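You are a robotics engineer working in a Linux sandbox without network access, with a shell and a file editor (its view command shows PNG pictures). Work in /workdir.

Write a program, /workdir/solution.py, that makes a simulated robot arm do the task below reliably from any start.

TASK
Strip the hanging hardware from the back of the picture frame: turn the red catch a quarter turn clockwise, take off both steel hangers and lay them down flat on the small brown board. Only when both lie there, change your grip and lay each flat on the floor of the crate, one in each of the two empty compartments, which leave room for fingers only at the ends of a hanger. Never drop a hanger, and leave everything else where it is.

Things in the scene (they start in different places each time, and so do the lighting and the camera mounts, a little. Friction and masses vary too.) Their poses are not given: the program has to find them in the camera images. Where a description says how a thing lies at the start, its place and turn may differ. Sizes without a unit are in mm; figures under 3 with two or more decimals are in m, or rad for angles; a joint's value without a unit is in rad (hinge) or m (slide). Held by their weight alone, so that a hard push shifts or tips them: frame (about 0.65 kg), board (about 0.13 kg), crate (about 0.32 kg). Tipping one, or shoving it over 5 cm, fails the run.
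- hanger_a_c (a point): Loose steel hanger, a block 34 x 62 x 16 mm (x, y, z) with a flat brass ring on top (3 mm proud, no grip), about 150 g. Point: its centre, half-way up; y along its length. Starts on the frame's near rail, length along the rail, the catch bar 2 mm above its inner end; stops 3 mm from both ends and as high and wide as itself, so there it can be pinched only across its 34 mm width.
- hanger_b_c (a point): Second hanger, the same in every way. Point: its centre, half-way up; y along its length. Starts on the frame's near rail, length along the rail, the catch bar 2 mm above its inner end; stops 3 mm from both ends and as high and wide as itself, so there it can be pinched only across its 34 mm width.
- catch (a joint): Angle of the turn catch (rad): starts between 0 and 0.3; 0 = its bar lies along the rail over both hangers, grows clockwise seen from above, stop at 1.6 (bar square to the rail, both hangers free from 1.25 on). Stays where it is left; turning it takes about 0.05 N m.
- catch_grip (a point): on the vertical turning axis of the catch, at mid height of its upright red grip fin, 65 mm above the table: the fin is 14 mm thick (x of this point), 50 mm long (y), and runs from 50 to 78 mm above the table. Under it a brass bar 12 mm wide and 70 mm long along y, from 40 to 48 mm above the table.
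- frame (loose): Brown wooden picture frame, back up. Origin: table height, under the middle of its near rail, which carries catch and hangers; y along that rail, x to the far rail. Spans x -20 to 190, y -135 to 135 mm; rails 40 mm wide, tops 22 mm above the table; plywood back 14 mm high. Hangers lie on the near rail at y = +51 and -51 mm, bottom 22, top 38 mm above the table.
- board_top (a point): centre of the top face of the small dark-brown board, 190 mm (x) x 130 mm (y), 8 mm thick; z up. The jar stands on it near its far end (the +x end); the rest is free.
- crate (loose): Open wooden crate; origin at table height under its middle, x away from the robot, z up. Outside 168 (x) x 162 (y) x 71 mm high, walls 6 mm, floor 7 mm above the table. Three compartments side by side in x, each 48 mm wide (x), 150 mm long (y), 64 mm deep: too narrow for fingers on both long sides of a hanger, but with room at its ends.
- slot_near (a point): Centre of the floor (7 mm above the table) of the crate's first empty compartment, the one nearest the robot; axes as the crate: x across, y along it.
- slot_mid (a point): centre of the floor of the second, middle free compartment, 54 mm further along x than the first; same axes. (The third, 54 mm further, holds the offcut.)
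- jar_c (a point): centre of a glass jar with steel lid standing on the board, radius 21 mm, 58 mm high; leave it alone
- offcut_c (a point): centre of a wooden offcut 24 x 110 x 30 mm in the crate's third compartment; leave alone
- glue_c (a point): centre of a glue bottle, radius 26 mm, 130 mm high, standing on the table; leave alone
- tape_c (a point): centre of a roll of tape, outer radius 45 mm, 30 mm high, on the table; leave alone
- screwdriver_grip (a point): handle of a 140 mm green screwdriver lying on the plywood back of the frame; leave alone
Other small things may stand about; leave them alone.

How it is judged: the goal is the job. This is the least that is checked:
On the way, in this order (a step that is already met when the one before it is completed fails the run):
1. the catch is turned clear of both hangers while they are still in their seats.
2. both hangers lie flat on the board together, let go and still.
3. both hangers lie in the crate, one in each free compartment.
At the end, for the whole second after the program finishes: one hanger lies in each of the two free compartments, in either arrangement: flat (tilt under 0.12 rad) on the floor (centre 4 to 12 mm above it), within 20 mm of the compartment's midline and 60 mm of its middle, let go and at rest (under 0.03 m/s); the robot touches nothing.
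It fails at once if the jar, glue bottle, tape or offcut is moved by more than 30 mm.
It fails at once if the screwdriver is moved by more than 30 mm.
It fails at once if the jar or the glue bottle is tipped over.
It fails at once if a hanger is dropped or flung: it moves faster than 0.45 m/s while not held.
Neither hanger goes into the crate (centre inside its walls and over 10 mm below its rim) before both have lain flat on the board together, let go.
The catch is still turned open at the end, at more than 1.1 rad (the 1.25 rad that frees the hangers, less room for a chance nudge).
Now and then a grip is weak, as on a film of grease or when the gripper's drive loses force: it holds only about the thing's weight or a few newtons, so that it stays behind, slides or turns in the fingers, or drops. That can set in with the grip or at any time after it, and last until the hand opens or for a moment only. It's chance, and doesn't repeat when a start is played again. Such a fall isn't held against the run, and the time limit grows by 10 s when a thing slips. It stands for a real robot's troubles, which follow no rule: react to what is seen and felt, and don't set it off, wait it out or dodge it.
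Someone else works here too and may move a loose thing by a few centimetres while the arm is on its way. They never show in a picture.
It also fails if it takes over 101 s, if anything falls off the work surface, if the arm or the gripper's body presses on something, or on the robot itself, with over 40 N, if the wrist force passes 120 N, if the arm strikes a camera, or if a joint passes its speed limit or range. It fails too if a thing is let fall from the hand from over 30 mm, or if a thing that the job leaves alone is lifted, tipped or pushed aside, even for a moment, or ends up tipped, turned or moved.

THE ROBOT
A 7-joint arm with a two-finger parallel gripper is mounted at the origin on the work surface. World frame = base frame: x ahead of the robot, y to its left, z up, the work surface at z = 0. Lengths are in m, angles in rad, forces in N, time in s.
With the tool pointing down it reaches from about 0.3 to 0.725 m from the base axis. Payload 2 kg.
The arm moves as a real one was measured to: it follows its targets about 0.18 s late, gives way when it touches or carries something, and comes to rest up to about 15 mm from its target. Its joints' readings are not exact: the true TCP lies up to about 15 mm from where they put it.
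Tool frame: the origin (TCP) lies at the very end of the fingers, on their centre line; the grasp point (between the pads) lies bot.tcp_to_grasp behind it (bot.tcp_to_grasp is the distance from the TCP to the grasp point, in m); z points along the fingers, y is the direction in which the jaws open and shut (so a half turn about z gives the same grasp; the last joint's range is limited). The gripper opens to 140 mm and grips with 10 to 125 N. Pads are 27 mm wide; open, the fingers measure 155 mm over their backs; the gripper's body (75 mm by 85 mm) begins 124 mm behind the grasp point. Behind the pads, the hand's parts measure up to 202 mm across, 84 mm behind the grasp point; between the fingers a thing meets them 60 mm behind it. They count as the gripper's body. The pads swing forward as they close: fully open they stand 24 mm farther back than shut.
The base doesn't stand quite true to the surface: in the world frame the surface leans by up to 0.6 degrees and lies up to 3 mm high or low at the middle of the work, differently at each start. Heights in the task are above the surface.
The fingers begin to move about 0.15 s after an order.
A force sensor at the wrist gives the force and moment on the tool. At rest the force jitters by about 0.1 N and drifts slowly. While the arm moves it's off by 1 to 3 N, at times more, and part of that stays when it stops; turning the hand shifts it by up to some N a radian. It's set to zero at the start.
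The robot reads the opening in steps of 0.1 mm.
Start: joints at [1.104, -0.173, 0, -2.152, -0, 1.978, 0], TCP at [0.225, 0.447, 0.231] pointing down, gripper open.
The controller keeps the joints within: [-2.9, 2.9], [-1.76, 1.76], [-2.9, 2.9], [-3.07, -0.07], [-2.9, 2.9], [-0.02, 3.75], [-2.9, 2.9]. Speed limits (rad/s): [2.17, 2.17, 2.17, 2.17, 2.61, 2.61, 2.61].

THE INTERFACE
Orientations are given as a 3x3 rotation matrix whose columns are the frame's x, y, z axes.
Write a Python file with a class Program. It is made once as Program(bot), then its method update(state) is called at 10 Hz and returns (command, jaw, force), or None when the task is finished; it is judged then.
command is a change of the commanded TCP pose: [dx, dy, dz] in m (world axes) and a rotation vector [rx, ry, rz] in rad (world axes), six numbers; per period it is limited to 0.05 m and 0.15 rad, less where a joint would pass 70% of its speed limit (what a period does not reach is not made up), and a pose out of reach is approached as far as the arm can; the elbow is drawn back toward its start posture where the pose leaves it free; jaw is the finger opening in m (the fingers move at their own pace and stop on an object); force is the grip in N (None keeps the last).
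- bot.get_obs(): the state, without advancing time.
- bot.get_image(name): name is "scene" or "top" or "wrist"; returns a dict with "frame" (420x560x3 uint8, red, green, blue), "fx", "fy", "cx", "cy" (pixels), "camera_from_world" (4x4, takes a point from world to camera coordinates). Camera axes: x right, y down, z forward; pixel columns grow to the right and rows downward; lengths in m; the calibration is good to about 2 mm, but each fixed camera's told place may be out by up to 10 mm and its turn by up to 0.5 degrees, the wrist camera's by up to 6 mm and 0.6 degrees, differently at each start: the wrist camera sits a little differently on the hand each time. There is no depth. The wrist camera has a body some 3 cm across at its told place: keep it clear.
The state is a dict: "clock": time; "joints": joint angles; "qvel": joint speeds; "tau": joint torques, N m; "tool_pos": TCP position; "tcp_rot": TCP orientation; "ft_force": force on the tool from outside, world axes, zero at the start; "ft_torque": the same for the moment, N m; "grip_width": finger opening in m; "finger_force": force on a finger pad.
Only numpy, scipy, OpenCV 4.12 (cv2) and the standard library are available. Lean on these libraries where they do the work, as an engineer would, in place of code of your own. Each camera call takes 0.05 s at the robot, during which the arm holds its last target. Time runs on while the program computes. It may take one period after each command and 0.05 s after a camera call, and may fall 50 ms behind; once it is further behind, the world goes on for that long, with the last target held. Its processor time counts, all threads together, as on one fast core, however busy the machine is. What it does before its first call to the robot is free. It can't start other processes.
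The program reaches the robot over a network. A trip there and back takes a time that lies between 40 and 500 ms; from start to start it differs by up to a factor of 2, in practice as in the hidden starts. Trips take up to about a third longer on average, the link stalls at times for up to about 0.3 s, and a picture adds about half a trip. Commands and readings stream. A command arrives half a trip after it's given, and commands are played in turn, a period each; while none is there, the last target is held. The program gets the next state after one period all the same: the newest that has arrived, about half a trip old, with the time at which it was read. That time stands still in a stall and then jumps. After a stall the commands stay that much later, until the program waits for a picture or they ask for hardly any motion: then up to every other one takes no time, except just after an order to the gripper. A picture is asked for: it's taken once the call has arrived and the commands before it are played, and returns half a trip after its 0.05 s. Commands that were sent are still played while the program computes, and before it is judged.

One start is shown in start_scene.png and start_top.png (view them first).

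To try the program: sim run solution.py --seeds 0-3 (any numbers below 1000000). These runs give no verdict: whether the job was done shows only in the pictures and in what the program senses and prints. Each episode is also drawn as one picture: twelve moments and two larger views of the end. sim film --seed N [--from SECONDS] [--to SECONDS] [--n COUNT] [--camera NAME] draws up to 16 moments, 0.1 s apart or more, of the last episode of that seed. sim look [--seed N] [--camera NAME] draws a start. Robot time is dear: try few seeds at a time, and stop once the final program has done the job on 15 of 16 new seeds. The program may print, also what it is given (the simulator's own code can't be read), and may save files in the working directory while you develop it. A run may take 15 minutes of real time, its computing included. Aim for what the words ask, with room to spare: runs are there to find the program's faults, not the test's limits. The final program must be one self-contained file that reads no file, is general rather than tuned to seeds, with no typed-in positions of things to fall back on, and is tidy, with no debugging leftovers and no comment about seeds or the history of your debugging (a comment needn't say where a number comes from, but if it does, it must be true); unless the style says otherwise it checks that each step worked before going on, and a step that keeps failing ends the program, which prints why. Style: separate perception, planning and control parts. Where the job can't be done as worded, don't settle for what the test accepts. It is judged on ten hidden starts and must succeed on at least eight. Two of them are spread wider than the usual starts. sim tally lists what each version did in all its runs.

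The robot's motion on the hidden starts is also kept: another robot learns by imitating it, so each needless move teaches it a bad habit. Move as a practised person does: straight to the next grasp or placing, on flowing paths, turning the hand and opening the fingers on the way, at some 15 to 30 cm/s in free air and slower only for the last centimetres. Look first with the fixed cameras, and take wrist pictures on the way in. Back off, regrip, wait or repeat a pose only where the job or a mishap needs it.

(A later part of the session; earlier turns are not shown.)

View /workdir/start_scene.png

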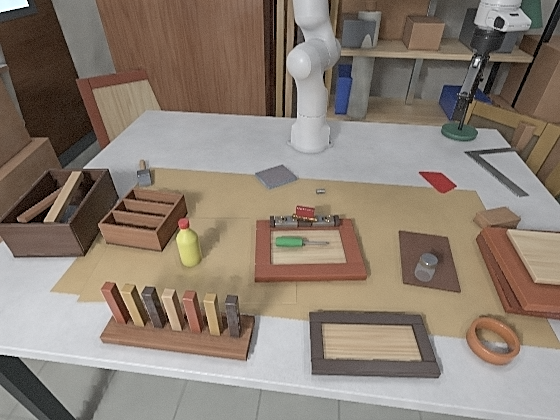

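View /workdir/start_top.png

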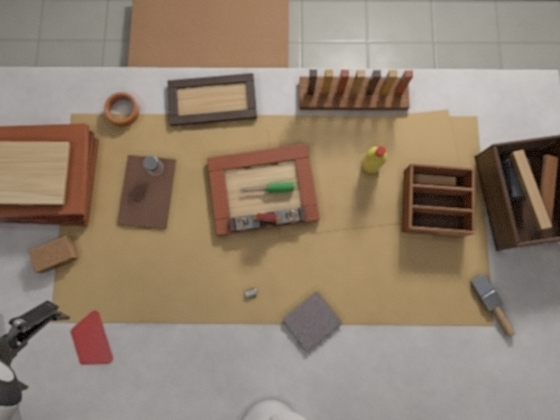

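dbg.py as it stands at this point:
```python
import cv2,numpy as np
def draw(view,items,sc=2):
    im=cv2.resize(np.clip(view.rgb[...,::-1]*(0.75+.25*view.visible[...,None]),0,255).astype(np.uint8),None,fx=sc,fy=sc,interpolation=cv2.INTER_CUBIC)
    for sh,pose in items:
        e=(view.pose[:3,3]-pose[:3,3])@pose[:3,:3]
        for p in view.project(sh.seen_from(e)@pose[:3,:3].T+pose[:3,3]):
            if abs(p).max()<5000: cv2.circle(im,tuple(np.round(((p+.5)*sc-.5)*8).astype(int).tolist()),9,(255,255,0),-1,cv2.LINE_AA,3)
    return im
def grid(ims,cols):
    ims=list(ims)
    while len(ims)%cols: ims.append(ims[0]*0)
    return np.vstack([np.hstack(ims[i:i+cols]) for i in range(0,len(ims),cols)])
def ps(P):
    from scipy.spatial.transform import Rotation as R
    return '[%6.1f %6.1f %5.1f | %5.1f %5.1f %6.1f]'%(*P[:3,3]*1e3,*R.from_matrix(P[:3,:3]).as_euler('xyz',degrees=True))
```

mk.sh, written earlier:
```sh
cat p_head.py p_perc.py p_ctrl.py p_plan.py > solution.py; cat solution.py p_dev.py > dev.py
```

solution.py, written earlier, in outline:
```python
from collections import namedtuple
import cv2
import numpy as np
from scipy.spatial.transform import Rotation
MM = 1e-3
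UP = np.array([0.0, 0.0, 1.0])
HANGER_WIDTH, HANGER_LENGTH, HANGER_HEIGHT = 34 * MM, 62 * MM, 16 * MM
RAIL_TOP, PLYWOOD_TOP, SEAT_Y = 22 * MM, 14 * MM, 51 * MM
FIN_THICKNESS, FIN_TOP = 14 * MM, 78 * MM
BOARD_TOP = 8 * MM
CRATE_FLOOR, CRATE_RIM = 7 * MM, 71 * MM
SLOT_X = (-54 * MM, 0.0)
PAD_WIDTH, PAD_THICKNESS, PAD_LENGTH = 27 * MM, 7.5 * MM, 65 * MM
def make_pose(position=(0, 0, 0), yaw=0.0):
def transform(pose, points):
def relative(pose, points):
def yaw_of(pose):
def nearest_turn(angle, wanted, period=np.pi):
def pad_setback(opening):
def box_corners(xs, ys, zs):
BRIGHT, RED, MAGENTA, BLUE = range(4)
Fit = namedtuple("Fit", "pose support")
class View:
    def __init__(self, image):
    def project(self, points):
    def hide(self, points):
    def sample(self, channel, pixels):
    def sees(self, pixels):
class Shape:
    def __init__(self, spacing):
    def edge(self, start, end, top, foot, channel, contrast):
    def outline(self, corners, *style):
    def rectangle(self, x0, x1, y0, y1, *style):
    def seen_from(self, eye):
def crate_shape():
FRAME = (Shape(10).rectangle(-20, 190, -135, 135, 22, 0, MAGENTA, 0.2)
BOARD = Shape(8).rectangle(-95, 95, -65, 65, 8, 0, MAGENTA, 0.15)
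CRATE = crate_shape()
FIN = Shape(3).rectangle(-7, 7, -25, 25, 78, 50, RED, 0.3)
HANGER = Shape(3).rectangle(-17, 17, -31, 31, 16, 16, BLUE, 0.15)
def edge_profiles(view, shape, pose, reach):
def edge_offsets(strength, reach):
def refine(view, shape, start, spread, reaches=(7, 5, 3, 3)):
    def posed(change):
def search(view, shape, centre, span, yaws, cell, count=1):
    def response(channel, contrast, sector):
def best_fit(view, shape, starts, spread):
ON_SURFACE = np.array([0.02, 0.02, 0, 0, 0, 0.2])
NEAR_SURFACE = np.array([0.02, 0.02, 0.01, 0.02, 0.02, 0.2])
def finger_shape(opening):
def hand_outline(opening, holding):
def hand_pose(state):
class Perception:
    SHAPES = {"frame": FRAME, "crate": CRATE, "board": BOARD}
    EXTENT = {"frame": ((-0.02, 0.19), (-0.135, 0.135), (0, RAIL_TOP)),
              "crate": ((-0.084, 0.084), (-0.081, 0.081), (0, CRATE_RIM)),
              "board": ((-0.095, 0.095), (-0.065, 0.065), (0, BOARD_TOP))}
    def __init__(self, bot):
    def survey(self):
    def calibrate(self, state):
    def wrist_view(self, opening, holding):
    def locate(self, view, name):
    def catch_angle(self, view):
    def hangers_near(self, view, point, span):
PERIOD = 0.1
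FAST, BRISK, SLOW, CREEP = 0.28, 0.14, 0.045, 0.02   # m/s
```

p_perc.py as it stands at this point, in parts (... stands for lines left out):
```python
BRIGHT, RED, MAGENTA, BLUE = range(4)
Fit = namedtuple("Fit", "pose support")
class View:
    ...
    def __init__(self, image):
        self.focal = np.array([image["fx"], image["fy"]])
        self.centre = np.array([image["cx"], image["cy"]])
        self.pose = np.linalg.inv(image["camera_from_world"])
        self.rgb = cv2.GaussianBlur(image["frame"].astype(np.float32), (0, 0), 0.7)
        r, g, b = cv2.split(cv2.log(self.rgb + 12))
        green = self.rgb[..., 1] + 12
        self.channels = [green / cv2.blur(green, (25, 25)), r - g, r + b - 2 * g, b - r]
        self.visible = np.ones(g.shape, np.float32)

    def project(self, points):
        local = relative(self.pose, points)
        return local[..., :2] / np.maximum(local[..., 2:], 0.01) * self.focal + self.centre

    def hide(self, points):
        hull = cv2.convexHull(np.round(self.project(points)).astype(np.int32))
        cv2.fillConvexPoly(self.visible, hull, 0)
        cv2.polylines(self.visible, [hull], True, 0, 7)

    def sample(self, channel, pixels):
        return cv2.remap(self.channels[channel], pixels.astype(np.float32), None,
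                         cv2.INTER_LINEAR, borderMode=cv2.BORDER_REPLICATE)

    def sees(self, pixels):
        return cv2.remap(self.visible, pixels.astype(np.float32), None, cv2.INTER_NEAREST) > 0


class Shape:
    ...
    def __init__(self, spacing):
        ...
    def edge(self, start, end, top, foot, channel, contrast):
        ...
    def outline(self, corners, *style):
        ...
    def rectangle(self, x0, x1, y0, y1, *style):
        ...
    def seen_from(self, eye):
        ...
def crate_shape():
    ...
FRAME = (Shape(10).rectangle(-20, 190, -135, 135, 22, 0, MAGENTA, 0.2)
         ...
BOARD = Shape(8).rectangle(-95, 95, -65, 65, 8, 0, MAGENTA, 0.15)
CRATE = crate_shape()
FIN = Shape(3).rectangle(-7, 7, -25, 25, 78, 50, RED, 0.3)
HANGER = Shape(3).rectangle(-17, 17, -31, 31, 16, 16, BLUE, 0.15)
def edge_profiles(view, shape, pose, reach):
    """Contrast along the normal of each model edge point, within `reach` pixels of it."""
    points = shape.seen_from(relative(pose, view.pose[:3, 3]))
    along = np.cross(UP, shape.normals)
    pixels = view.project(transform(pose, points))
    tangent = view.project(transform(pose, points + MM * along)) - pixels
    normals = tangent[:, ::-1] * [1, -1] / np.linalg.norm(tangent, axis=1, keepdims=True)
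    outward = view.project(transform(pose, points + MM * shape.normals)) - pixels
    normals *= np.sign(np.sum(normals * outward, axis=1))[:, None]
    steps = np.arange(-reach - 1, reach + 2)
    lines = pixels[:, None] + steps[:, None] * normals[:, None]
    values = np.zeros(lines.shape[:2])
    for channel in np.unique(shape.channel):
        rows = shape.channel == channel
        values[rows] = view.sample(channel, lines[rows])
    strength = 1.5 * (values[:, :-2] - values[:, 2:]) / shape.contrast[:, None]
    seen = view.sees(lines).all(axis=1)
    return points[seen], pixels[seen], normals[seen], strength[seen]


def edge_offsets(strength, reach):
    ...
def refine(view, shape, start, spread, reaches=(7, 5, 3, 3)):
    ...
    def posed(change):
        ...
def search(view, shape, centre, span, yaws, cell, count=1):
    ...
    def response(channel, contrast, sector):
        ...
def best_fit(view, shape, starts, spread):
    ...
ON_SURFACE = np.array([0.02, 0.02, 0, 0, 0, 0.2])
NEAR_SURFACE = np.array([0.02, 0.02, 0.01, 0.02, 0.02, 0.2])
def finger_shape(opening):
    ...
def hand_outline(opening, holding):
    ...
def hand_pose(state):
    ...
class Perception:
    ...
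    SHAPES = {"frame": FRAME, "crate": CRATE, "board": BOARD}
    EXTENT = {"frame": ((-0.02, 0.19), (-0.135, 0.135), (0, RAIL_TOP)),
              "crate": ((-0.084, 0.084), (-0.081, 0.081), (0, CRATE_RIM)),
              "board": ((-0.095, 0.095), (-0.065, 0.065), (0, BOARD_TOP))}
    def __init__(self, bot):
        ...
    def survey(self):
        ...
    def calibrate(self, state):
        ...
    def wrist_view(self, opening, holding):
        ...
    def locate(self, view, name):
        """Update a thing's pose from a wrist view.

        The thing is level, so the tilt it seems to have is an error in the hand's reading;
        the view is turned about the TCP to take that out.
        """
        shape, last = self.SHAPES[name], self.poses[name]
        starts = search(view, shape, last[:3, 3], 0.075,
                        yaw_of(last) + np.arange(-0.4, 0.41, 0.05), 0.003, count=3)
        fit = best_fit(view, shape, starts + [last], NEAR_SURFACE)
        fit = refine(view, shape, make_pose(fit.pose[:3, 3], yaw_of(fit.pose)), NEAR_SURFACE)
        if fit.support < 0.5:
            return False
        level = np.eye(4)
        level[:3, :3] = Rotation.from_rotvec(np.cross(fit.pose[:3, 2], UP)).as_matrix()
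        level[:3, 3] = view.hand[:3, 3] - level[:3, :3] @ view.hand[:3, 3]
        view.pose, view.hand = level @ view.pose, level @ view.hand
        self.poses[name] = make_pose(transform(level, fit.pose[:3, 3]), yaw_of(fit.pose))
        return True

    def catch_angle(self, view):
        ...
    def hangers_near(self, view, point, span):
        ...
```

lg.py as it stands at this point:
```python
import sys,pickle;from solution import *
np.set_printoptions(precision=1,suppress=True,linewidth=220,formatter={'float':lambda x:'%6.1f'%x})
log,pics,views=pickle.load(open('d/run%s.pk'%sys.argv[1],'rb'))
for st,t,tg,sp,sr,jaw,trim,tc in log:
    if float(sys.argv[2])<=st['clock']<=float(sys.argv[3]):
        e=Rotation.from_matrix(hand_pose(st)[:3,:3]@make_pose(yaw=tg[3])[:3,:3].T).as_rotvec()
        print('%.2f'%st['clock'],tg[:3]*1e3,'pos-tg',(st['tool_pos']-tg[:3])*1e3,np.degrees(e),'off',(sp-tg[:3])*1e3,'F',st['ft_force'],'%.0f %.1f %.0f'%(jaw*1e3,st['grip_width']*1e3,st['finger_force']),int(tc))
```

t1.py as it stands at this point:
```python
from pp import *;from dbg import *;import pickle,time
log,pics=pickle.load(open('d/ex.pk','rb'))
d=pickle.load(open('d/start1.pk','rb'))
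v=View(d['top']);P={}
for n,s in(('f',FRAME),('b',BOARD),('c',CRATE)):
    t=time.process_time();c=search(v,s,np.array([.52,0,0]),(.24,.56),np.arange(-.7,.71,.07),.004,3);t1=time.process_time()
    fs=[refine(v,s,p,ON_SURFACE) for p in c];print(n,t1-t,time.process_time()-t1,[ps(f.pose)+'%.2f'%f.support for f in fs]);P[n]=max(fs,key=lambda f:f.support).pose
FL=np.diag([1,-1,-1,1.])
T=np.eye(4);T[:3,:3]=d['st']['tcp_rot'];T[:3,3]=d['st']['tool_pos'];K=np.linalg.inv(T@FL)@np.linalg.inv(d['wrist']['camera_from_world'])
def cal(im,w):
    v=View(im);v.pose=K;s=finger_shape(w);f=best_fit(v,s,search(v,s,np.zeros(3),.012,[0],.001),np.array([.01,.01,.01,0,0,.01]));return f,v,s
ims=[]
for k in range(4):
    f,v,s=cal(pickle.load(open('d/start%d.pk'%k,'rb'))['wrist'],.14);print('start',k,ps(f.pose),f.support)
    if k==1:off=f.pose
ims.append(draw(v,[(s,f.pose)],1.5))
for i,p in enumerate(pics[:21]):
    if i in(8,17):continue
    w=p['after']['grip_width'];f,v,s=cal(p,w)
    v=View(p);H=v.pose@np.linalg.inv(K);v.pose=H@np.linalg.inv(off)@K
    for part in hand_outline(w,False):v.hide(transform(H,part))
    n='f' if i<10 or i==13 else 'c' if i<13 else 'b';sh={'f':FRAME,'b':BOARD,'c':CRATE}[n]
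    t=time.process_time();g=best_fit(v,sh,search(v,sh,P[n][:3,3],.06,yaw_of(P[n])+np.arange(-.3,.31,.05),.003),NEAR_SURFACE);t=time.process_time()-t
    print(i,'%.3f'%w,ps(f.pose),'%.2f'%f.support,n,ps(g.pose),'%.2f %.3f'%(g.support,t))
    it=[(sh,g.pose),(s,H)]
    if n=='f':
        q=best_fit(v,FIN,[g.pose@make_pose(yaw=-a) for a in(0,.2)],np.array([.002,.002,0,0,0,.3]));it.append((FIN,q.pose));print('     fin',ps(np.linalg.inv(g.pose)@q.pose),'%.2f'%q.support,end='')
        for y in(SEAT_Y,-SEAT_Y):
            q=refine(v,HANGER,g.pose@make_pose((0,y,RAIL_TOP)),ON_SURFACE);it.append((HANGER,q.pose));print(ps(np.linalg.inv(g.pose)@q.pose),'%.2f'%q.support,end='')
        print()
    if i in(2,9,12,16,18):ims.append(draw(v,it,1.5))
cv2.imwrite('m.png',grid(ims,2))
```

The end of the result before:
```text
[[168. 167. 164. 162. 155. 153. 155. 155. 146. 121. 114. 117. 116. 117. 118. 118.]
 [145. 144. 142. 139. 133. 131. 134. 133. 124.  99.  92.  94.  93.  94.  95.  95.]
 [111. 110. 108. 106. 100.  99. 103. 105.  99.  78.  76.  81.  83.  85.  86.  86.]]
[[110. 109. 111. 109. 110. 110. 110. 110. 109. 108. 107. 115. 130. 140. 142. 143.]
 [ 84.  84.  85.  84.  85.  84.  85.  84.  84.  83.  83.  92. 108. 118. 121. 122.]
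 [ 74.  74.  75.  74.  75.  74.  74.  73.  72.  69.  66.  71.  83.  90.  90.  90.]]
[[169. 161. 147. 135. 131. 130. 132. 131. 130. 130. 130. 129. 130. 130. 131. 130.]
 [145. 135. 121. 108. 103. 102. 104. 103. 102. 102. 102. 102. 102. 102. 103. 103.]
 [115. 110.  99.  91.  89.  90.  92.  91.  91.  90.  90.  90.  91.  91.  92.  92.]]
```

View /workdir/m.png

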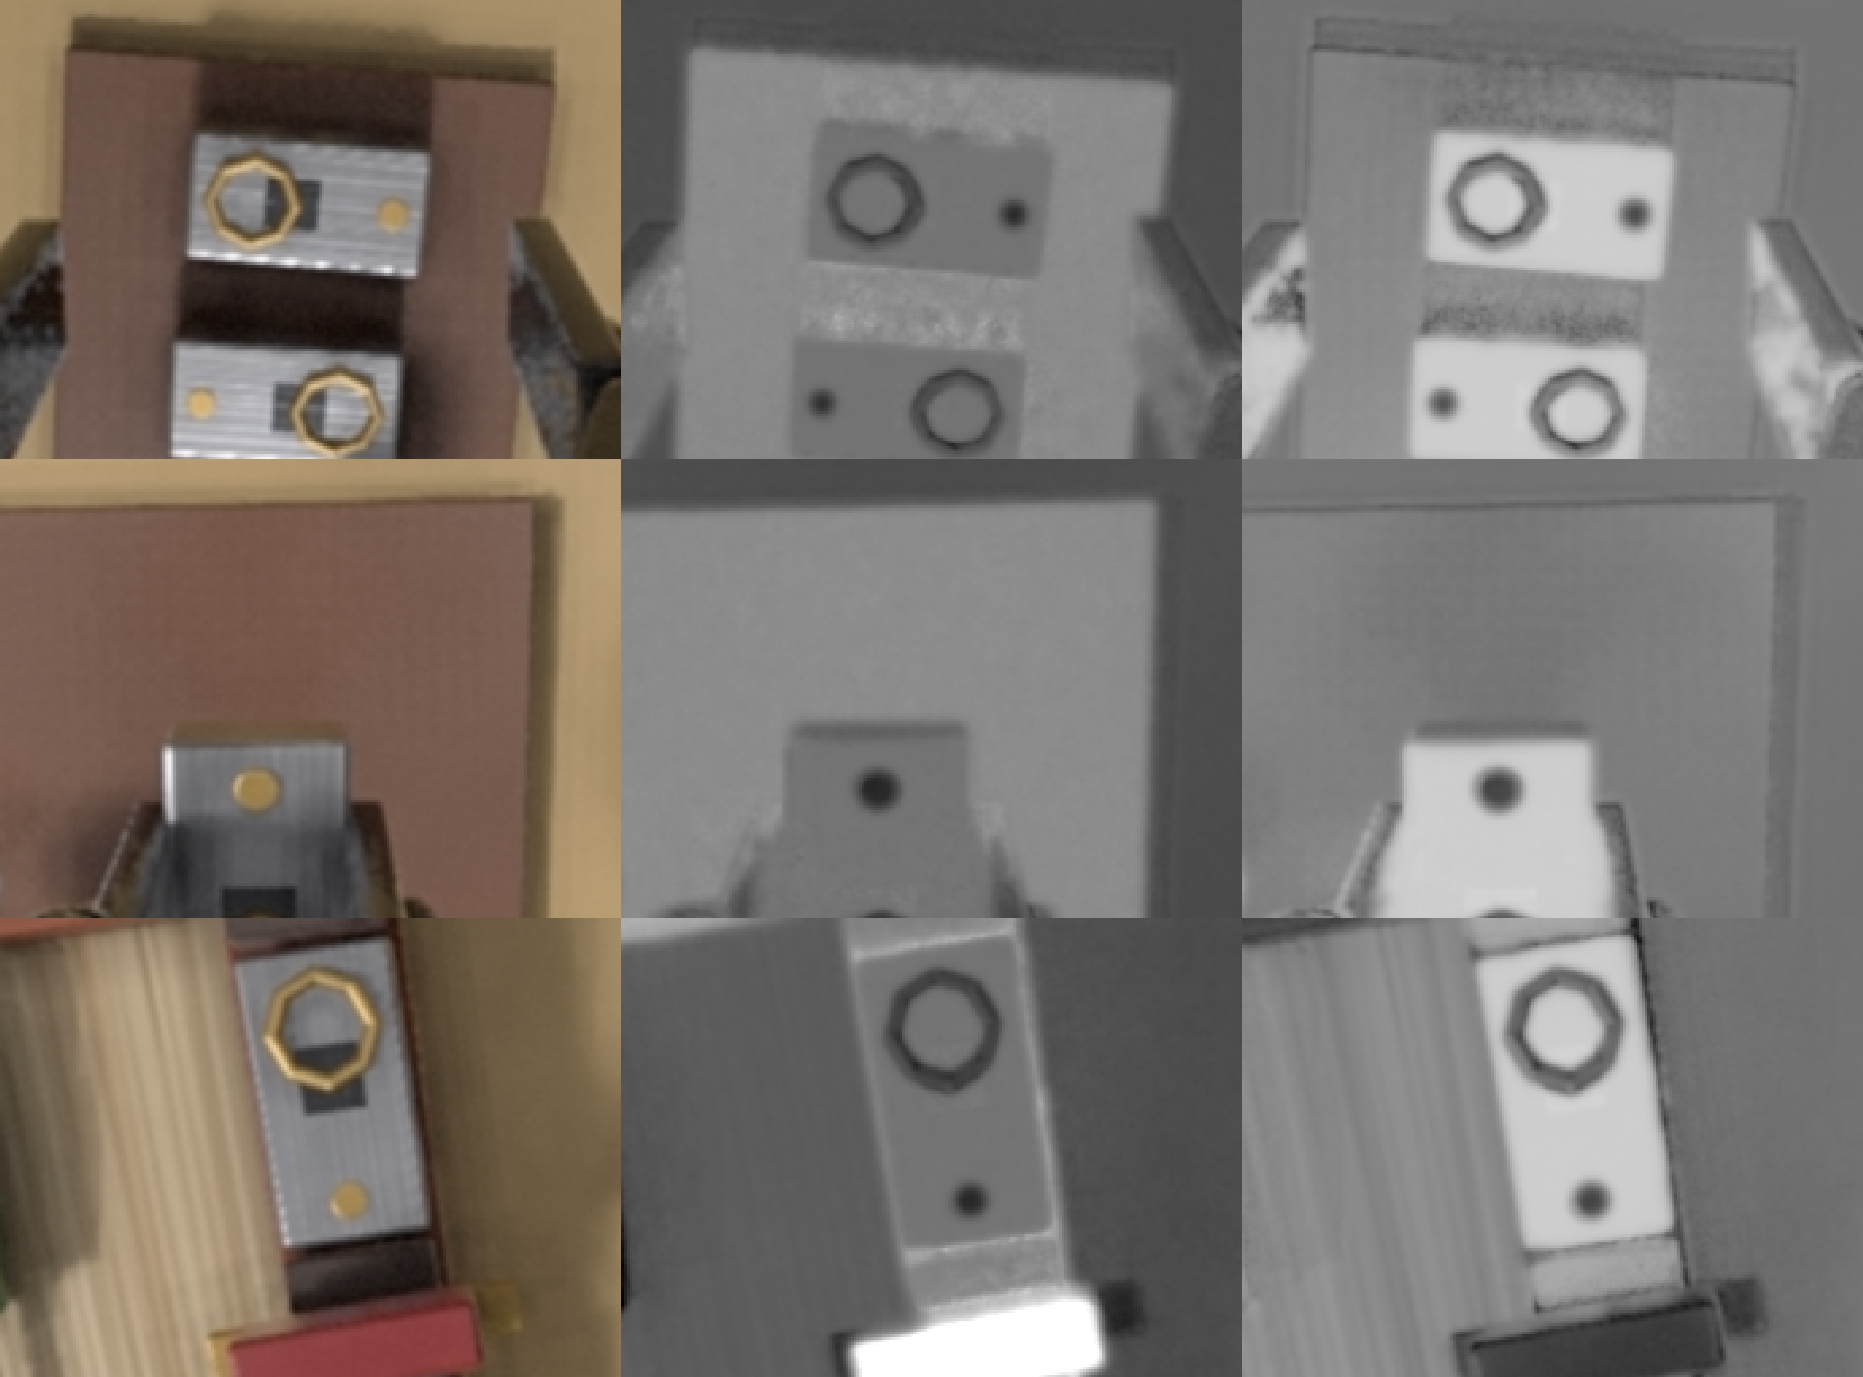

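```bash
cd /workdir; python3 - <<'E'
s=open('p_perc.py').read()
a=s.index("        r, g, b = cv2.split(cv2.log");b=s.index("    def project")
s=s[:a]+'''        r, g, b = cv2.split(self.rgb + 12)
        level = cv2.blur(g, (25, 25))
        # Ratios tell things from shadows; differences put a blurred edge in the right place.
        self.ratios = [g / level, np.log(r / g), np.log(r * b / g ** 2), np.log(b / r)]
        self.differences = [g / level, (r - g) / level, (r + b - 2 * g) / level, (b - r) / level]
        self.visible = np.ones(g.shape, np.float32)

'''+s[b:]
s=s.replace('''    def sample(self, channel, pixels):
        return cv2.remap(self.channels[channel], pixels.astype(np.float32), None,
                         cv2.INTER_LINEAR, borderMode=cv2.BORDER_REPLICATE)''','''    def sample(self, channel, pixels, fine=False):
        picture = (self.differences if fine else self.ratios)[channel]
        return cv2.remap(picture, pixels.astype(np.float32), None, cv2.INTER_LINEAR,
                         borderMode=cv2.BORDER_REPLICATE)''')
s=s.replace("view.sample(channel, lines[rows])","view.sample(channel, lines[rows], fine=reach <= 3)")
s=s.replace('''        fit = refine(view, shape, make_pose(fit.pose[:3, 3], yaw_of(fit.pose)), NEAR_SURFACE)
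''','''        nudges = 0.007 * np.array([(0, 0, 0), (1, 0, 0), (-1, 0, 0), (0, 1, 0), (0, -1, 0)])
        starts = [make_pose(place, yaw_of(fit.pose)) for place in transform(fit.pose, nudges)]
        fit = best_fit(view, shape, starts, NEAR_SURFACE)
''')
s=s.replace("        if fit.support < 0.5:\n            return False","        self.last_fit = fit\n        if fit.support < 0.5:\n            return False")
open('p_perc.py','w').write(s)
E
sh mk.sh; cat > rp.py <<'E'
import sys,pickle,time;from solution import *;from dbg import *
class B:
    def get_image(s,n): return s.im
for k in sys.argv[1].split(','):
  log,pics,views=pickle.load(open('d/run%s.pk'%k,'rb'));b=B();e=Perception(b)
  b.im=[p for p in pics if p['name']=='top'][0];e.survey();b.im=[p for p in pics if p['name']=='wrist'][0];e.calibrate(log[0][0]);print(k,ps(e.mount@np.linalg.inv(e.told_mount)),{n:ps(p) for n,p in e.poses.items()})
  for n,(i,name,pose,hand,p) in enumerate(views):
    st=min((l[0] for l in log),key=lambda s:abs(s['clock']-pics[i]['t']));b.im=pics[i];t=time.process_time();hold=st['finger_force']>10
    v=e.wrist_view(st['grip_width'],hold);r=e.locate(v,name);t=time.process_time()-t
    print(n,name,r,ps(e.poses[name]),ps(e.last_fit.pose)[21:],'%.2f %.3f'%(e.last_fit.support,t),end=' ')
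    if hold:
        v.visible[:]=1;w=st['grip_width'];f=refine(v,HANGER,v.hand@make_pose((0,0,-.004+pad_setback(w)),0 if w>.05 else np.pi/2),np.array([.01,.01,.001,.02,.02,.05]));print('held',ps(np.linalg.inv(v.hand)@f.pose),'%.2f'%f.support,end='')
    print()
E
python3 rp.py 1,0; rm pics/look*; for s in $(seq 10 39); do sim look --seed $s --camera top >/dev/null; done; cat > t5.py <<'E'
import glob,pickle;from solution import *;from dbg import *;import solution
d=pickle.load(open('d/start1.pk','rb'))['top'];ims=[]
class B:
    def get_image(s,n): return d
for f in sorted(glob.glob('pics/look_*'),key=lambda s:int(s[10:-4])):
    d['frame']=cv2.imread(f)[...,::-1].copy();e=Perception(B());m=e.survey();v=View(d)
    print(f,m,['%.2f'%refine(v,e.SHAPES[n],p,ON_SURFACE).support for n,p in e.poses.items()])
    ims.append(cv2.resize(draw(v,[(e.SHAPES[n],p) for n,p in e.poses.items()],1)[50:350],None,fx=.72,fy=.72,interpolation=cv2.INTER_AREA))
cv2.imwrite('m.png',grid(ims,5))
E
python3 t5.py
```

View /workdir/m.png

```text
1 [  -3.3   -2.6  -3.4 |   0.0   0.0   -0.3] {'frame': '[ 457.2  -96.8  -0.0 |  -0.0   0.0  -11.4]', 'crate': '[ 496.7 -398.9  -0.0 |   0.0  -0.0    2.9]', 'board': '[ 585.9  275.4  -0.0 |  -0.0   0.0   -2.0]'}
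0 frame True [ 457.5 -108.0   1.6 |   0.0   0.0  -10.6] |  -0.2  -1.3  -10.6] 0.81 0.035 
1 frame True [ 462.8 -107.2   2.6 |   0.0   0.0  -10.9] |  -0.7  -1.5  -10.9] 0.72 0.033 
2 board True [ 588.3  267.4   5.6 |   0.0   0.0   -1.4] |  -0.0  -0.1   -1.4] 0.78 0.027 held [   1.7    0.2  -4.6 |   1.9  -0.0   90.5] 0.58
3 frame True [ 461.7 -108.4   2.1 |   0.0   0.0  -10.9] |  -0.1  -1.0  -10.9] 0.79 0.030 
4 board True [ 588.0  268.1   8.4 |   0.0   0.0   -1.4] |   0.1  -0.0   -1.4] 0.65 0.026 held [   2.0    0.1  -4.8 |   2.2  -0.1   89.9] 0.60
5 board True [ 586.7  266.7   4.1 |   0.0   0.0   -1.4] |  -0.3  -1.1   -1.4] 0.75 0.026 
6 crate True [ 490.6 -402.0  -0.5 |   0.0   0.0    4.1] |  -0.4  -0.8    4.1] 0.79 0.028 held [  -1.1    0.3  -0.1 |   0.1  -1.3    1.3] 0.68
7 board True [ 589.7  275.6   3.0 |   0.0   0.0   -4.2] |  -0.6  -1.7   -4.2] 0.75 0.026 
8 crate True [ 490.9 -409.4   1.8 |   0.0   0.0    3.7] |  -1.1   0.2    3.7] 0.87 0.030 held [  -3.9    0.6  -1.5 |   0.2   1.4    0.6] 0.62
9 crate True [ 490.3 -410.1   1.2 |   0.0   0.0    3.6] |  -1.0   0.2    3.6] 0.99 0.030 
0 [  -2.8    2.9  -2.6 |   0.0  -0.0   -0.4] {'frame': '[ 536.4  -43.4  -0.0 |   0.0   0.0   10.2]', 'crate': '[ 462.7  290.2  -0.0 |  -0.0  -0.0   11.1]', 'board': '[ 566.6 -402.8  -0.0 |   0.0   0.0   -5.4]'}
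0 frame True [ 552.9  -68.8   1.5 |   0.0   0.0   10.6] |  -0.0  -0.2   10.6] 0.72 0.031 
1 frame True [ 553.7  -73.0  -2.8 |   0.0   0.0   11.8] |   0.4  -0.5   11.8] 0.79 0.030 
2 board True [ 573.8 -428.9   0.2 |   0.0   0.0   -5.3] |  -1.0   0.5   -5.3] 0.64 0.027 held [   1.4    0.9  -3.5 |   0.1  -0.2   90.4] 0.39
3 frame True [ 555.8  -73.8   2.8 |   0.0   0.0   12.0] |  -0.2  -0.0   12.0] 0.70 0.030 
4 board True [ 572.4 -428.2  -0.9 |   0.0   0.0   -5.1] |  -1.0  -0.0   -5.1] 0.66 0.027 held [   1.8    1.1  -4.8 |   2.6  -0.0   89.5] 0.48
5 board True [ 574.0 -431.1  -0.1 |   0.0   0.0   -5.1] |  -0.0   0.4   -5.1] 0.69 0.026 
6 crate False [ 462.7  290.2  -0.0 |  -0.0  -0.0   11.1] |   0.1  -0.7   12.5] 0.40 0.027 held [  -1.6    0.0  -1.3 |  -0.2   1.0    1.0] 0.77
pics/look_9.png [] ['0.72', '0.68', '0.52']
pics/look_10.png [] ['0.65', '0.69', '0.51']
pics/look_11.png [] ['0.85', '0.79', '0.66']
pics/look_12.png [] ['0.70', '0.75', '0.45']
pics/look_13.png [] ['0.87', '0.73', '0.33']
pics/look_14.png [] ['0.66', '0.73', '0.52']
pics/look_15.png [] ['0.82', '0.80', '0.50']
pics/look_16.png [] ['0.76', '0.74', '0.63']
pics/look_17.png [] ['0.82', '0.76', '0.51']
pics/look_18.png [] ['0.69', '0.70', '0.50']
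pics/look_19.png [] ['0.70', '0.82', '0.49']
pics/look_20.png [] ['0.80', '0.83', '0.67']
pics/look_21.png [] ['0.89', '0.88', '0.72']
pics/look_22.png [] ['0.70', '0.65', '0.57']
pics/look_23.png [] ['0.83', '0.75', '0.46']
pics/look_24.png [] ['0.61', '0.68', '0.43']
pics/look_25.png [] ['0.57', '0.65', '0.59']
pics/look_26.png [] ['0.78', '0.79', '0.52']
pics/look_27.png [] ['0.70', '0.78', '0.46']
pics/look_28.png [] ['0.88', '0.87', '0.69']
pics/look_29.png [] ['0.85', '0.83', '0.71']
pics/look_30.png [] ['0.61', '0.59', '0.49']
pics/look_31.png [] ['0.85', '0.93', '0.69']
pics/look_32.png [] ['0.82', '0.91', '0.70']
pics/look_33.png [] ['0.52', '0.72', '0.36']
pics/look_34.png [] ['0.70', '0.83', '0.57']
pics/look_35.png [] ['0.80', '0.76', '0.58']
pics/look_36.png [] ['0.82', '0.87', '0.74']
pics/look_37.png [] ['0.78', '0.83', '0.62']
pics/look_38.png [] ['0.57', '0.75', '0.34']
```

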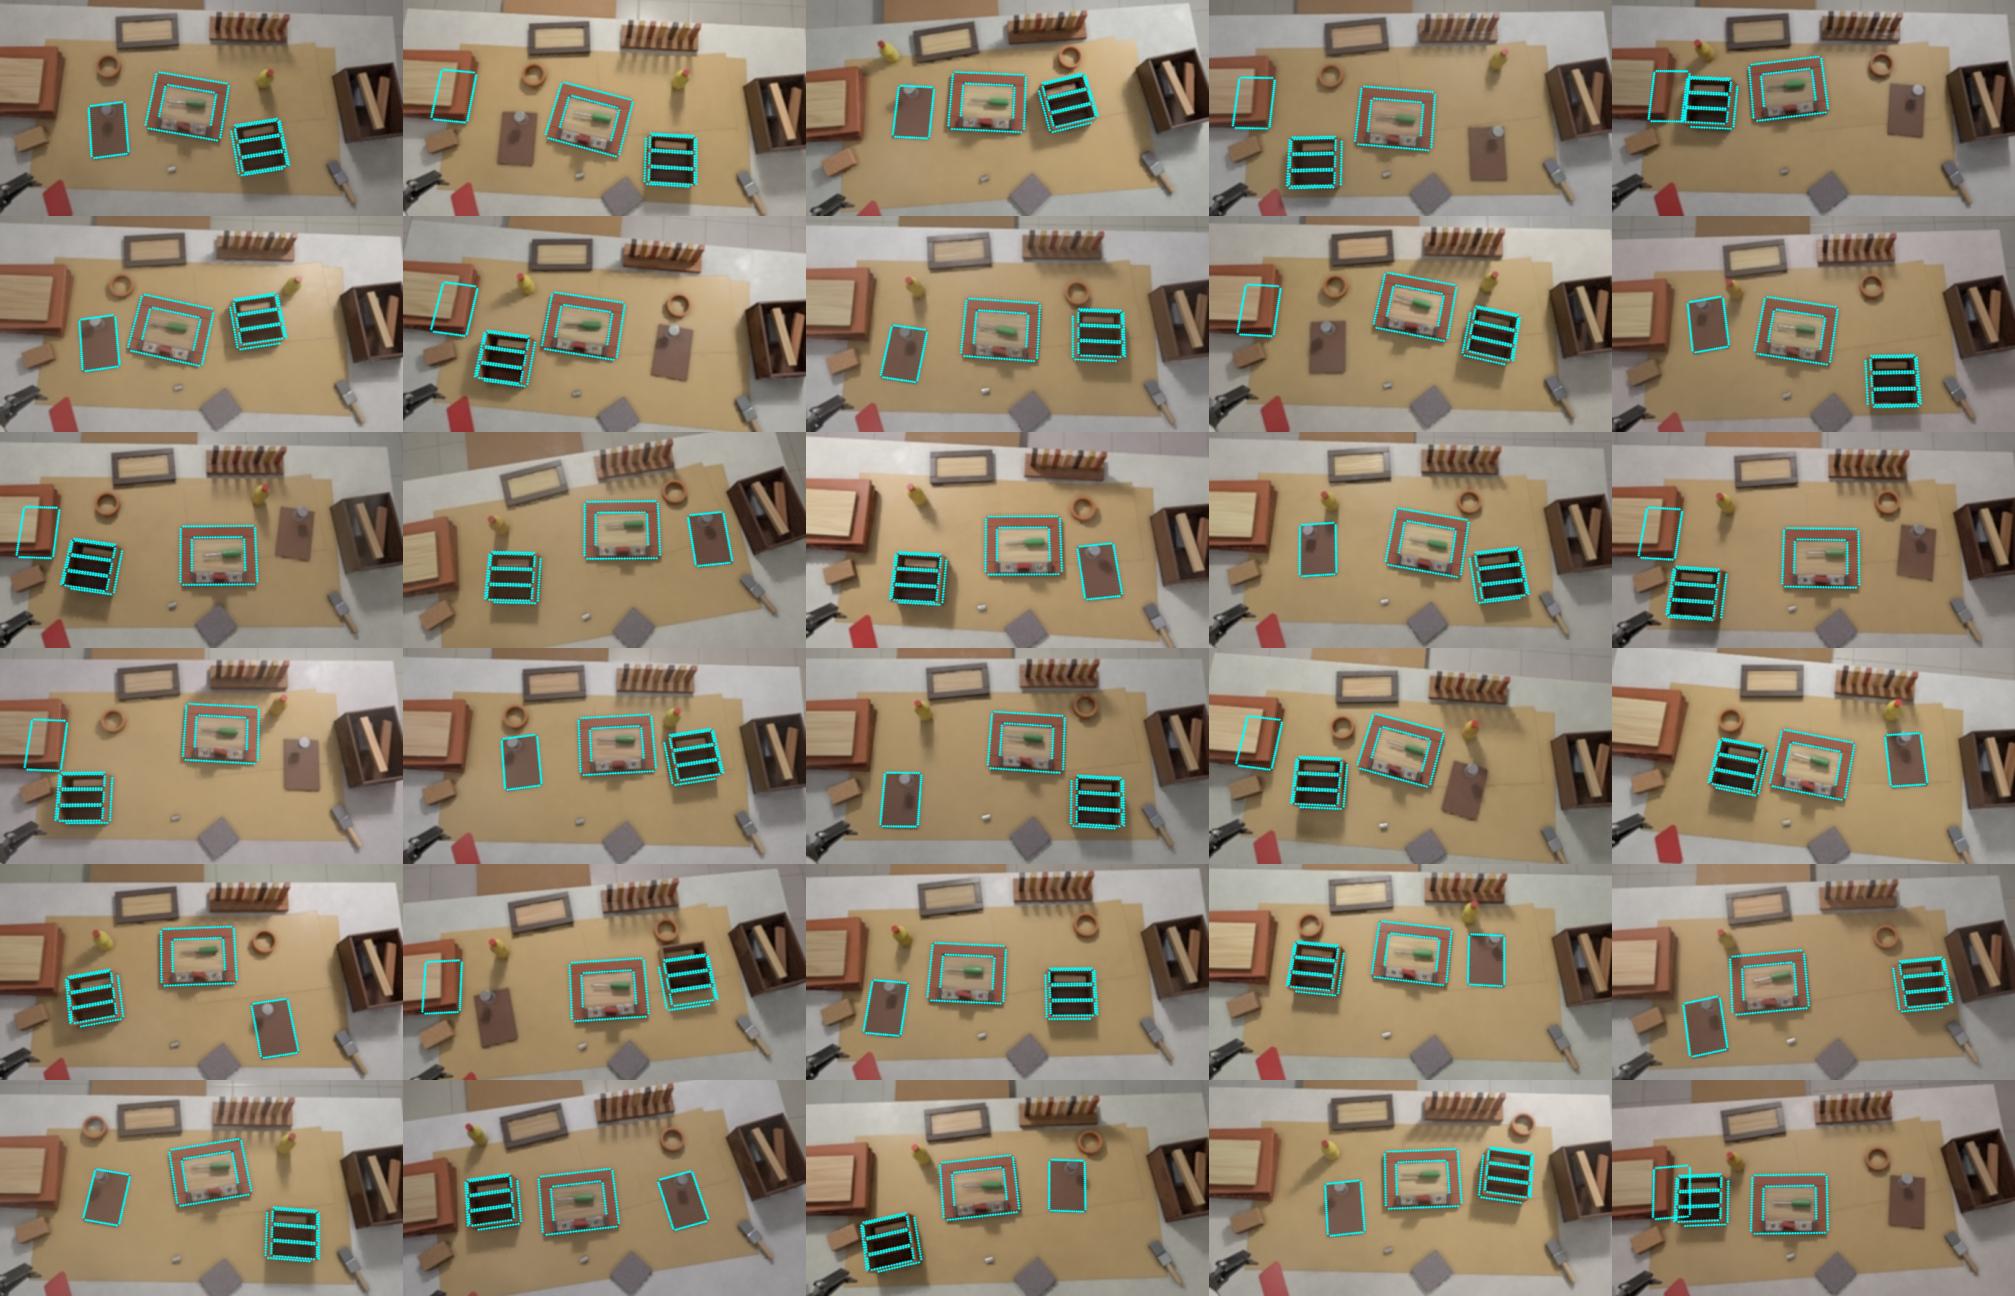

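```bash
cd /workdir; python3 lg.py 0 26.3 28.2; python3 lg.py 1 4.8 8; cat > t6.py <<'E'
import glob,pickle;from solution import *;from dbg import *
np.set_printoptions(precision=2,suppress=True,linewidth=200)
d=pickle.load(open('d/start1.pk','rb'))['top']
class B:
    def get_image(s,n): return d
def col(v,pose,xs,ys,z):
    g=np.dstack([*np.meshgrid(np.linspace(*xs,15),np.linspace(*ys,15)),np.full((15,15),z)]);px=v.project(transform(pose,g))
    return np.stack([v.sample(c,px) for c in(RED,MAGENTA,BLUE)]+[np.log(cv2.remap(v.rgb[...,1]+12,px.astype('f'),None,1))],-1).reshape(-1,4)
for f in sorted(glob.glob('pics/look_*'),key=lambda s:int(s[10:-4]))[::2]:
    d['frame']=cv2.imread(f)[...,::-1].copy();e=Perception(B());m=e.survey();v=View(d)
    p=np.median(col(v,np.eye(4),(.3,.7),(-.45,.45),0),0)
    b=col(v,e.poses['board'],(-.085,.03),(-.055,.055),.008)-p;c=col(v,e.poses['crate'],(-.075,.075),(-.07,.07),.071)-p
    print(p,'B',*np.percentile(b,[15,85],axis=0),'C',*np.percentile(c,[5,95],axis=0))
E
python3 t6.py
```

```text
26.38 [ 505.1 -423.8   76.9] pos-tg [  -0.6    1.9   19.0] [   0.0    0.6   -1.1] off [   8.5    1.0    1.7] F [  -0.0   -0.0   -1.7] 22 30.8 46 0
26.49 [ 504.6 -424.0   63.4] pos-tg [   1.4    3.1   32.3] [   0.1    0.6   -1.0] off [   7.9    0.2    1.2] F [   0.2    0.0   -1.7] 22 30.8 46 0
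26.59 [ 504.2 -424.2   50.6] pos-tg [   2.2    4.9   43.4] [   0.2    0.6   -0.8] off [   7.5   -1.1    1.6] F [   0.0    0.7   -1.6] 22 30.8 46 0
26.69 [ 504.1 -424.3   38.3] pos-tg [   2.1    6.3   51.2] [   0.5    0.8   -0.6] off [   7.6   -2.5    1.6] F [  -0.6    0.3   -0.4] 22 30.8 46 0
26.79 [ 504.1 -424.3   28.5] pos-tg [   2.3    5.2   52.6] [   0.6    0.9   -0.3] off [   7.2   -2.9    1.6] F [  -0.3    0.5   -0.6] 22 30.8 46 0
26.80 [ 504.1 -424.3   20.7] pos-tg [   2.4    5.0   59.6] [   0.6    0.9   -0.3] off [   7.0   -3.5    1.6] F [  -0.5   -0.0   -0.4] 22 30.8 46 0
26.98 [ 504.1 -424.3   14.8] pos-tg [   2.8   -0.4   41.5] [   0.4    0.8   -0.1] off [   6.1   -1.5    1.6] F [   0.2    0.6   -0.8] 22 30.8 46 0
27.07 [ 504.1 -424.3   11.8] pos-tg [   2.4   -2.4   32.4] [   0.4    0.8   -0.1] off [   5.8   -0.4    1.6] F [  -0.1    0.5   -2.5] 22 30.8 46 0
27.19 [ 504.1 -424.3    9.8] pos-tg [   2.3   -3.5   24.2] [   0.3    0.7   -0.1] off [   5.4    0.7    1.6] F [   0.2    0.3   -1.9] 22 30.8 46 0
27.29 [ 504.1 -424.3    8.8] pos-tg [   2.9   -3.9   18.7] [   0.2    0.5   -0.1] off [   4.7    1.4    1.3] F [   0.1    0.2   -1.7] 22 30.8 46 0
27.38 [ 504.1 -424.3   23.1] pos-tg [   3.3   -4.2    0.0] [   0.2    0.3   -0.1] off [   5.8   -0.1    1.5] F [  -2.7    2.3   11.9] 46 30.8 48 1
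27.49 [ 504.1 -424.3   23.1] pos-tg [   4.3   -4.1    0.7] [   0.2    0.1   -0.1] off [   5.8   -0.1    1.5] F [  -1.2   -0.2    5.6] 46 30.8 47 1
27.59 [ 504.1 -424.3   23.1] pos-tg [   4.5   -4.1    0.4] [   0.2   -0.1   -0.1] off [   5.8   -0.1    1.5] F [  -1.8    0.4    8.5] 46 30.8 47 1
27.68 [ 504.1 -424.3   23.1] pos-tg [   4.4   -4.1    0.3] [   0.2   -0.2   -0.1] off [   5.8   -0.1    1.5] F [  -2.1    0.1    8.8] 46 30.8 47 1
27.78 [ 504.1 -424.3   26.2] pos-tg [   5.0   -3.9   -1.9] [   0.2   -0.4   -0.1] off [   3.1    2.1    0.9] F [  -0.2   -0.0    0.6] 46 34.9 0 0
27.88 [ 504.1 -424.3   32.3] pos-tg [   5.9   -2.7   -8.2] [   0.3   -0.4   -0.1] off [   1.7    2.0    0.7] F [   0.3    0.2    0.4] 46 46.0 0 0
27.98 [ 504.1 -424.3   41.6] pos-tg [   6.8   -1.5  -17.5] [   0.4   -0.5    0.0] off [   0.3    1.8    0.6] F [   0.3    0.1    0.0] 46 46.0 0 0
28.09 [ 504.1 -424.3   53.9] pos-tg [   7.4   -0.8  -30.0] [   0.5   -0.6    0.1] off [  -1.1    1.6    1.0] F [   0.2    0.3    0.0] 46 46.0 0 0
28.18 [ 504.1 -424.3   66.2] pos-tg [   7.6   -0.6  -42.2] [   0.6   -0.6    0.0] off [  -2.4    1.6    1.0] F [   0.2    0.1   -0.1] 46 46.0 0 0
4.82 [ 458.1 -107.5   58.9] pos-tg [   1.0   -1.9    2.1] [  -0.2    0.2    0.1] off [   1.5    0.6   -0.8] F [  -0.2    0.1   -0.1] 2 56.0 0 1
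4.92 [ 458.1 -107.5   58.9] pos-tg [   1.1   -2.0    2.0] [  -0.2    0.2    0.1] off [   1.5    0.6   -0.8] F [  -0.1    0.2   -0.0] 2 56.0 0 1
5.02 [ 458.1 -107.5   58.9] pos-tg [   1.2   -2.1    2.0] [  -0.2    0.1    0.1] off [   1.5    0.6   -0.8] F [  -0.2   -0.0   -0.1] 2 50.0 0 1
5.12 [ 458.1 -107.5   58.9] pos-tg [   1.2   -2.0    2.1] [  -0.2    0.1    0.2] off [   1.5    0.6   -0.8] F [  -0.4    0.1   -0.1] 2 25.3 0 1
5.22 [ 458.1 -107.5   58.9] pos-tg [   0.4   -1.5    2.0] [  -0.2    0.2    1.9] off [   1.3    1.4   -1.9] F [  -1.9    0.2    3.8] 2 12.1 41 0
5.32 [ 458.1 -107.5   58.9] pos-tg [   0.3   -1.5    2.0] [  -0.2    0.2    5.4] off [   1.2    1.6   -2.2] F [  -2.2    0.5    1.1] 2 12.1 41 0
5.42 [ 458.1 -107.5   58.9] pos-tg [   0.3   -1.4    2.1] [  -0.2    0.3   10.5] off [   1.2    1.8   -2.6] F [  -1.3    0.4    0.3] 2 12.1 40 0
5.52 [ 458.1 -107.5   58.9] pos-tg [   0.3   -1.4    2.0] [  -0.1    0.2   17.2] off [   1.1    2.1   -2.9] F [  -1.8    0.1    2.0] 2 12.1 41 0
5.61 [ 458.1 -107.5   58.9] pos-tg [   0.2   -1.5    2.0] [   0.2    0.1   23.1] off [   1.1    2.3   -3.2] F [  -1.5    1.0    2.2] 2 12.1 41 0
5.72 [ 458.1 -107.5   58.9] pos-tg [   0.1   -1.4    2.0] [   0.3    0.0   26.8] off [   1.2    2.5   -3.5] F [  -2.5    0.5    4.4] 2 12.1 41 0
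5.82 [ 458.1 -107.5   58.9] pos-tg [  -0.0   -1.3    1.9] [   0.4    0.0   28.8] off [   1.2    2.7   -3.8] F [  -5.1    1.3    8.4] 2 12.1 41 0
5.92 [ 458.1 -107.5   58.9] pos-tg [  -0.0   -1.2    1.9] [   0.4    0.0   29.8] off [   1.2    2.8   -4.1] F [  -4.6    0.9    8.5] 2 12.1 41 0
6.02 [ 458.1 -107.5   58.9] pos-tg [   0.0   -1.0    1.9] [   0.3    0.0   30.2] off [   1.2    2.9   -4.4] F [  -4.0    1.2    6.7] 2 12.1 41 0
6.11 [ 458.1 -107.5   58.9] pos-tg [   0.0   -0.8    1.9] [   0.3    0.0   30.9] off [   1.2    2.9   -4.7] F [  -3.9    0.9    6.8] 2 12.1 41 0
6.21 [ 458.1 -107.5   58.9] pos-tg [   0.1   -0.5    1.9] [   0.3    0.1   31.0] off [   1.2    2.9   -5.0] F [  -4.6    0.3    7.1] 2 12.1 41 0
6.32 [ 458.1 -107.5   58.9] pos-tg [   0.1   -0.2    1.9] [   0.3    0.1   30.4] off [   1.1    2.8   -5.3] F [  -4.7    0.2    7.5] 2 12.1 41 0
6.42 [ 458.1 -107.5   58.9] pos-tg [   0.1    0.2    1.9] [   0.3    0.1   28.7] off [   1.1    2.6   -5.7] F [  -4.9    1.2    6.7] 2 12.1 41 0
6.51 [ 458.1 -107.5   58.9] pos-tg [   0.2    0.4    1.9] [   0.3    0.1   25.9] off [   1.1    2.5   -6.0] F [  -5.3    0.6    7.0] 2 12.1 41 0
6.62 [ 458.1 -107.5   58.9] pos-tg [   0.3    0.8    1.9] [   0.2    0.1   20.2] off [   1.0    2.2   -6.3] F [  -4.1    1.4    7.4] 2 12.1 41 0
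6.70 [ 458.1 -107.5   58.9] pos-tg [   0.5    1.0    1.9] [   0.2    0.1   15.0] off [   0.8    2.0   -6.6] F [  -2.9    1.1    8.1] 2 12.1 41 0
6.82 [ 458.1 -107.5   58.9] pos-tg [   0.8    1.2    1.9] [   0.2    0.1    9.1] off [   0.6    1.7   -6.9] F [  -3.8    1.0    7.7] 2 12.1 41 0
6.92 [ 458.1 -107.5   58.9] pos-tg [   1.0    1.3    1.9] [   0.1    0.0    5.7] off [   0.3    1.4   -7.2] F [  -4.7    1.3    8.8] 2 12.1 41 0
7.02 [ 458.1 -107.5   58.9] pos-tg [   1.2    1.3    1.9] [   0.1   -0.0    3.9] off [   0.1    1.2   -7.5] F [  -4.3    1.4    8.8] 2 12.1 41 0
7.12 [ 458.1 -107.5   58.9] pos-tg [   1.2    1.4    1.9] [   0.1   -0.0    3.0] off [  -0.1    1.0   -7.8] F [  -4.2    1.8    8.9] 2 12.1 41 0
7.22 [ 458.1 -107.5   58.9] pos-tg [   1.2    1.4    1.9] [   0.1   -0.0    2.4] off [  -0.3    0.7   -8.1] F [  -4.2    2.0    8.9] 2 12.1 41 0
7.31 [ 458.1 -107.5   58.9] pos-tg [   1.2    1.4    1.9] [   0.1   -0.0    1.9] off [  -0.5    0.5   -8.4] F [  -3.7    2.0    9.0] 40 12.1 41 0
7.42 [ 458.1 -107.5   58.9] pos-tg [   1.2    1.5    1.9] [   0.1   -0.1    1.4] off [  -0.7    0.2   -8.7] F [  -4.1    2.1    9.2] 40 12.1 41 0
7.51 [ 458.1 -107.5   58.9] pos-tg [   1.2    1.5    1.9] [   0.1   -0.1    1.1] off [  -0.9    0.0   -9.0] F [  -3.9    2.3    9.3] 40 12.1 41 0
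7.62 [ 458.1 -107.5   62.2] pos-tg [   1.0    1.4   -1.8] [   0.0   -0.1    0.7] off [  -1.0   -0.2   -9.1] F [   0.2    0.1    0.1] 40 18.1 0 0
7.72 [ 458.1 -107.5   68.9] pos-tg [   0.5   -0.2  -11.4] [  -0.0   -0.3    0.4] off [  -0.9    0.5   -7.7] F [   0.6   -0.1   -0.2] 40 39.3 0 0
7.82 [ 458.1 -107.5   78.9] pos-tg [  -0.5   -1.8  -24.2] [  -0.1   -0.3    0.1] off [  -0.4    1.4   -5.9] F [   0.6   -0.1   -0.5] 40 40.0 0 0
7.92 [ 458.3 -106.5   89.0] pos-tg [  -1.3   -3.7  -35.2] [  -0.1   -0.2   -1.8] off [   0.0    2.2   -4.8] F [   0.3    0.0    0.3] 56 40.0 0 0
[ 0.16 -0.13 -0.45  4.91] B [ 0.07  0.2   0.05 -0.49] [ 0.08  0.22  0.07 -0.42] C [ 0.05  0.09 -0.25 -1.16] [ 0.2   0.22  0.09 -0.36]
[ 0.15 -0.13 -0.43  5.05] B [ 0.08  0.23  0.05 -0.49] [ 0.1   0.24  0.08 -0.44] C [ 0.03  0.11 -0.36 -1.46] [ 0.3   0.27  0.15 -0.31]
[ 0.15 -0.13 -0.44  4.91] B [ 0.03  0.02 -0.29 -0.68] [ 0.29  0.32 -0.03 -0.22] C [ 0.01  0.09 -0.39 -1.75] [ 0.3   0.31  0.15 -0.32]
[ 0.15 -0.12 -0.43  5.03] B [-0.02  0.01 -0.32 -0.96] [ 0.32  0.33  0.08 -0.  ] C [ 0.03  0.07 -0.5  -1.86] [ 0.4   0.37  0.02 -0.31]
[ 0.14 -0.14 -0.43  4.98] B [-0.01  0.07 -0.35 -1.01] [0.32 0.35 0.09 0.09] C [ 0.04  0.08 -0.3  -1.39] [ 0.25  0.27  0.06 -0.46]
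[ 0.16 -0.12 -0.44  4.94] B [-0.04  0.03 -0.34 -0.93] [0.32 0.34 0.12 0.14] C [ 0.05  0.09 -0.3  -1.73] [ 0.28  0.29  0.14 -0.54]
[ 0.16 -0.11 -0.43  5.05] B [ 0.1   0.23  0.04 -0.55] [ 0.1   0.24  0.05 -0.48] C [ 0.02  0.09 -0.35 -1.42] [ 0.3   0.28  0.14 -0.3 ]
[ 0.16 -0.12 -0.45  4.98] B [-0.02  0.03 -0.33 -1.02] [0.32 0.36 0.07 0.07] C [ 0.03  0.07 -0.33 -1.59] [ 0.25  0.29  0.04 -0.42]
[ 0.15 -0.13 -0.43  5.  ] B [ 0.06  0.21  0.07 -0.42] [ 0.08  0.23  0.11 -0.38] C [ 0.04  0.07 -0.27 -1.21] [ 0.18  0.18  0.09 -0.38]
[ 0.15 -0.14 -0.44  5.  ] B [-0.04  0.04 -0.35 -0.99] [0.32 0.34 0.13 0.22] C [ 0.03  0.09 -0.43 -1.46] [ 0.3   0.28  0.08 -0.37]
[ 0.16 -0.12 -0.44  5.02] B [ 0.09  0.23  0.05 -0.47] [ 0.1   0.24  0.06 -0.43] C [ 0.05  0.06 -0.36 -1.33] [ 0.27  0.23 -0.02 -0.41]
[ 0.15 -0.14 -0.45  5.01] B [ 0.08  0.23  0.06 -0.49] [ 0.09  0.25  0.09 -0.45] C [ 0.02  0.1  -0.27 -1.43] [ 0.24  0.29  0.08 -0.39]
[ 0.16 -0.12 -0.44  4.96] B [ 0.07  0.2   0.05 -0.49] [ 0.08  0.21  0.07 -0.42] C [ 0.07  0.08 -0.26 -1.13] [ 0.21  0.19  0.01 -0.37]
[ 0.15 -0.11 -0.43  4.92] B [ 0.08  0.2   0.03 -0.47] [ 0.09  0.21  0.05 -0.43] C [ 0.04  0.08 -0.36 -1.45] [ 0.27  0.25 -0.   -0.39]
[ 0.14 -0.13 -0.43  5.03] B [ 0.07  0.21  0.05 -0.42] [ 0.09  0.22  0.08 -0.39] C [ 0.09  0.11 -0.28 -1.08] [ 0.25  0.21 -0.01 -0.36]
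```

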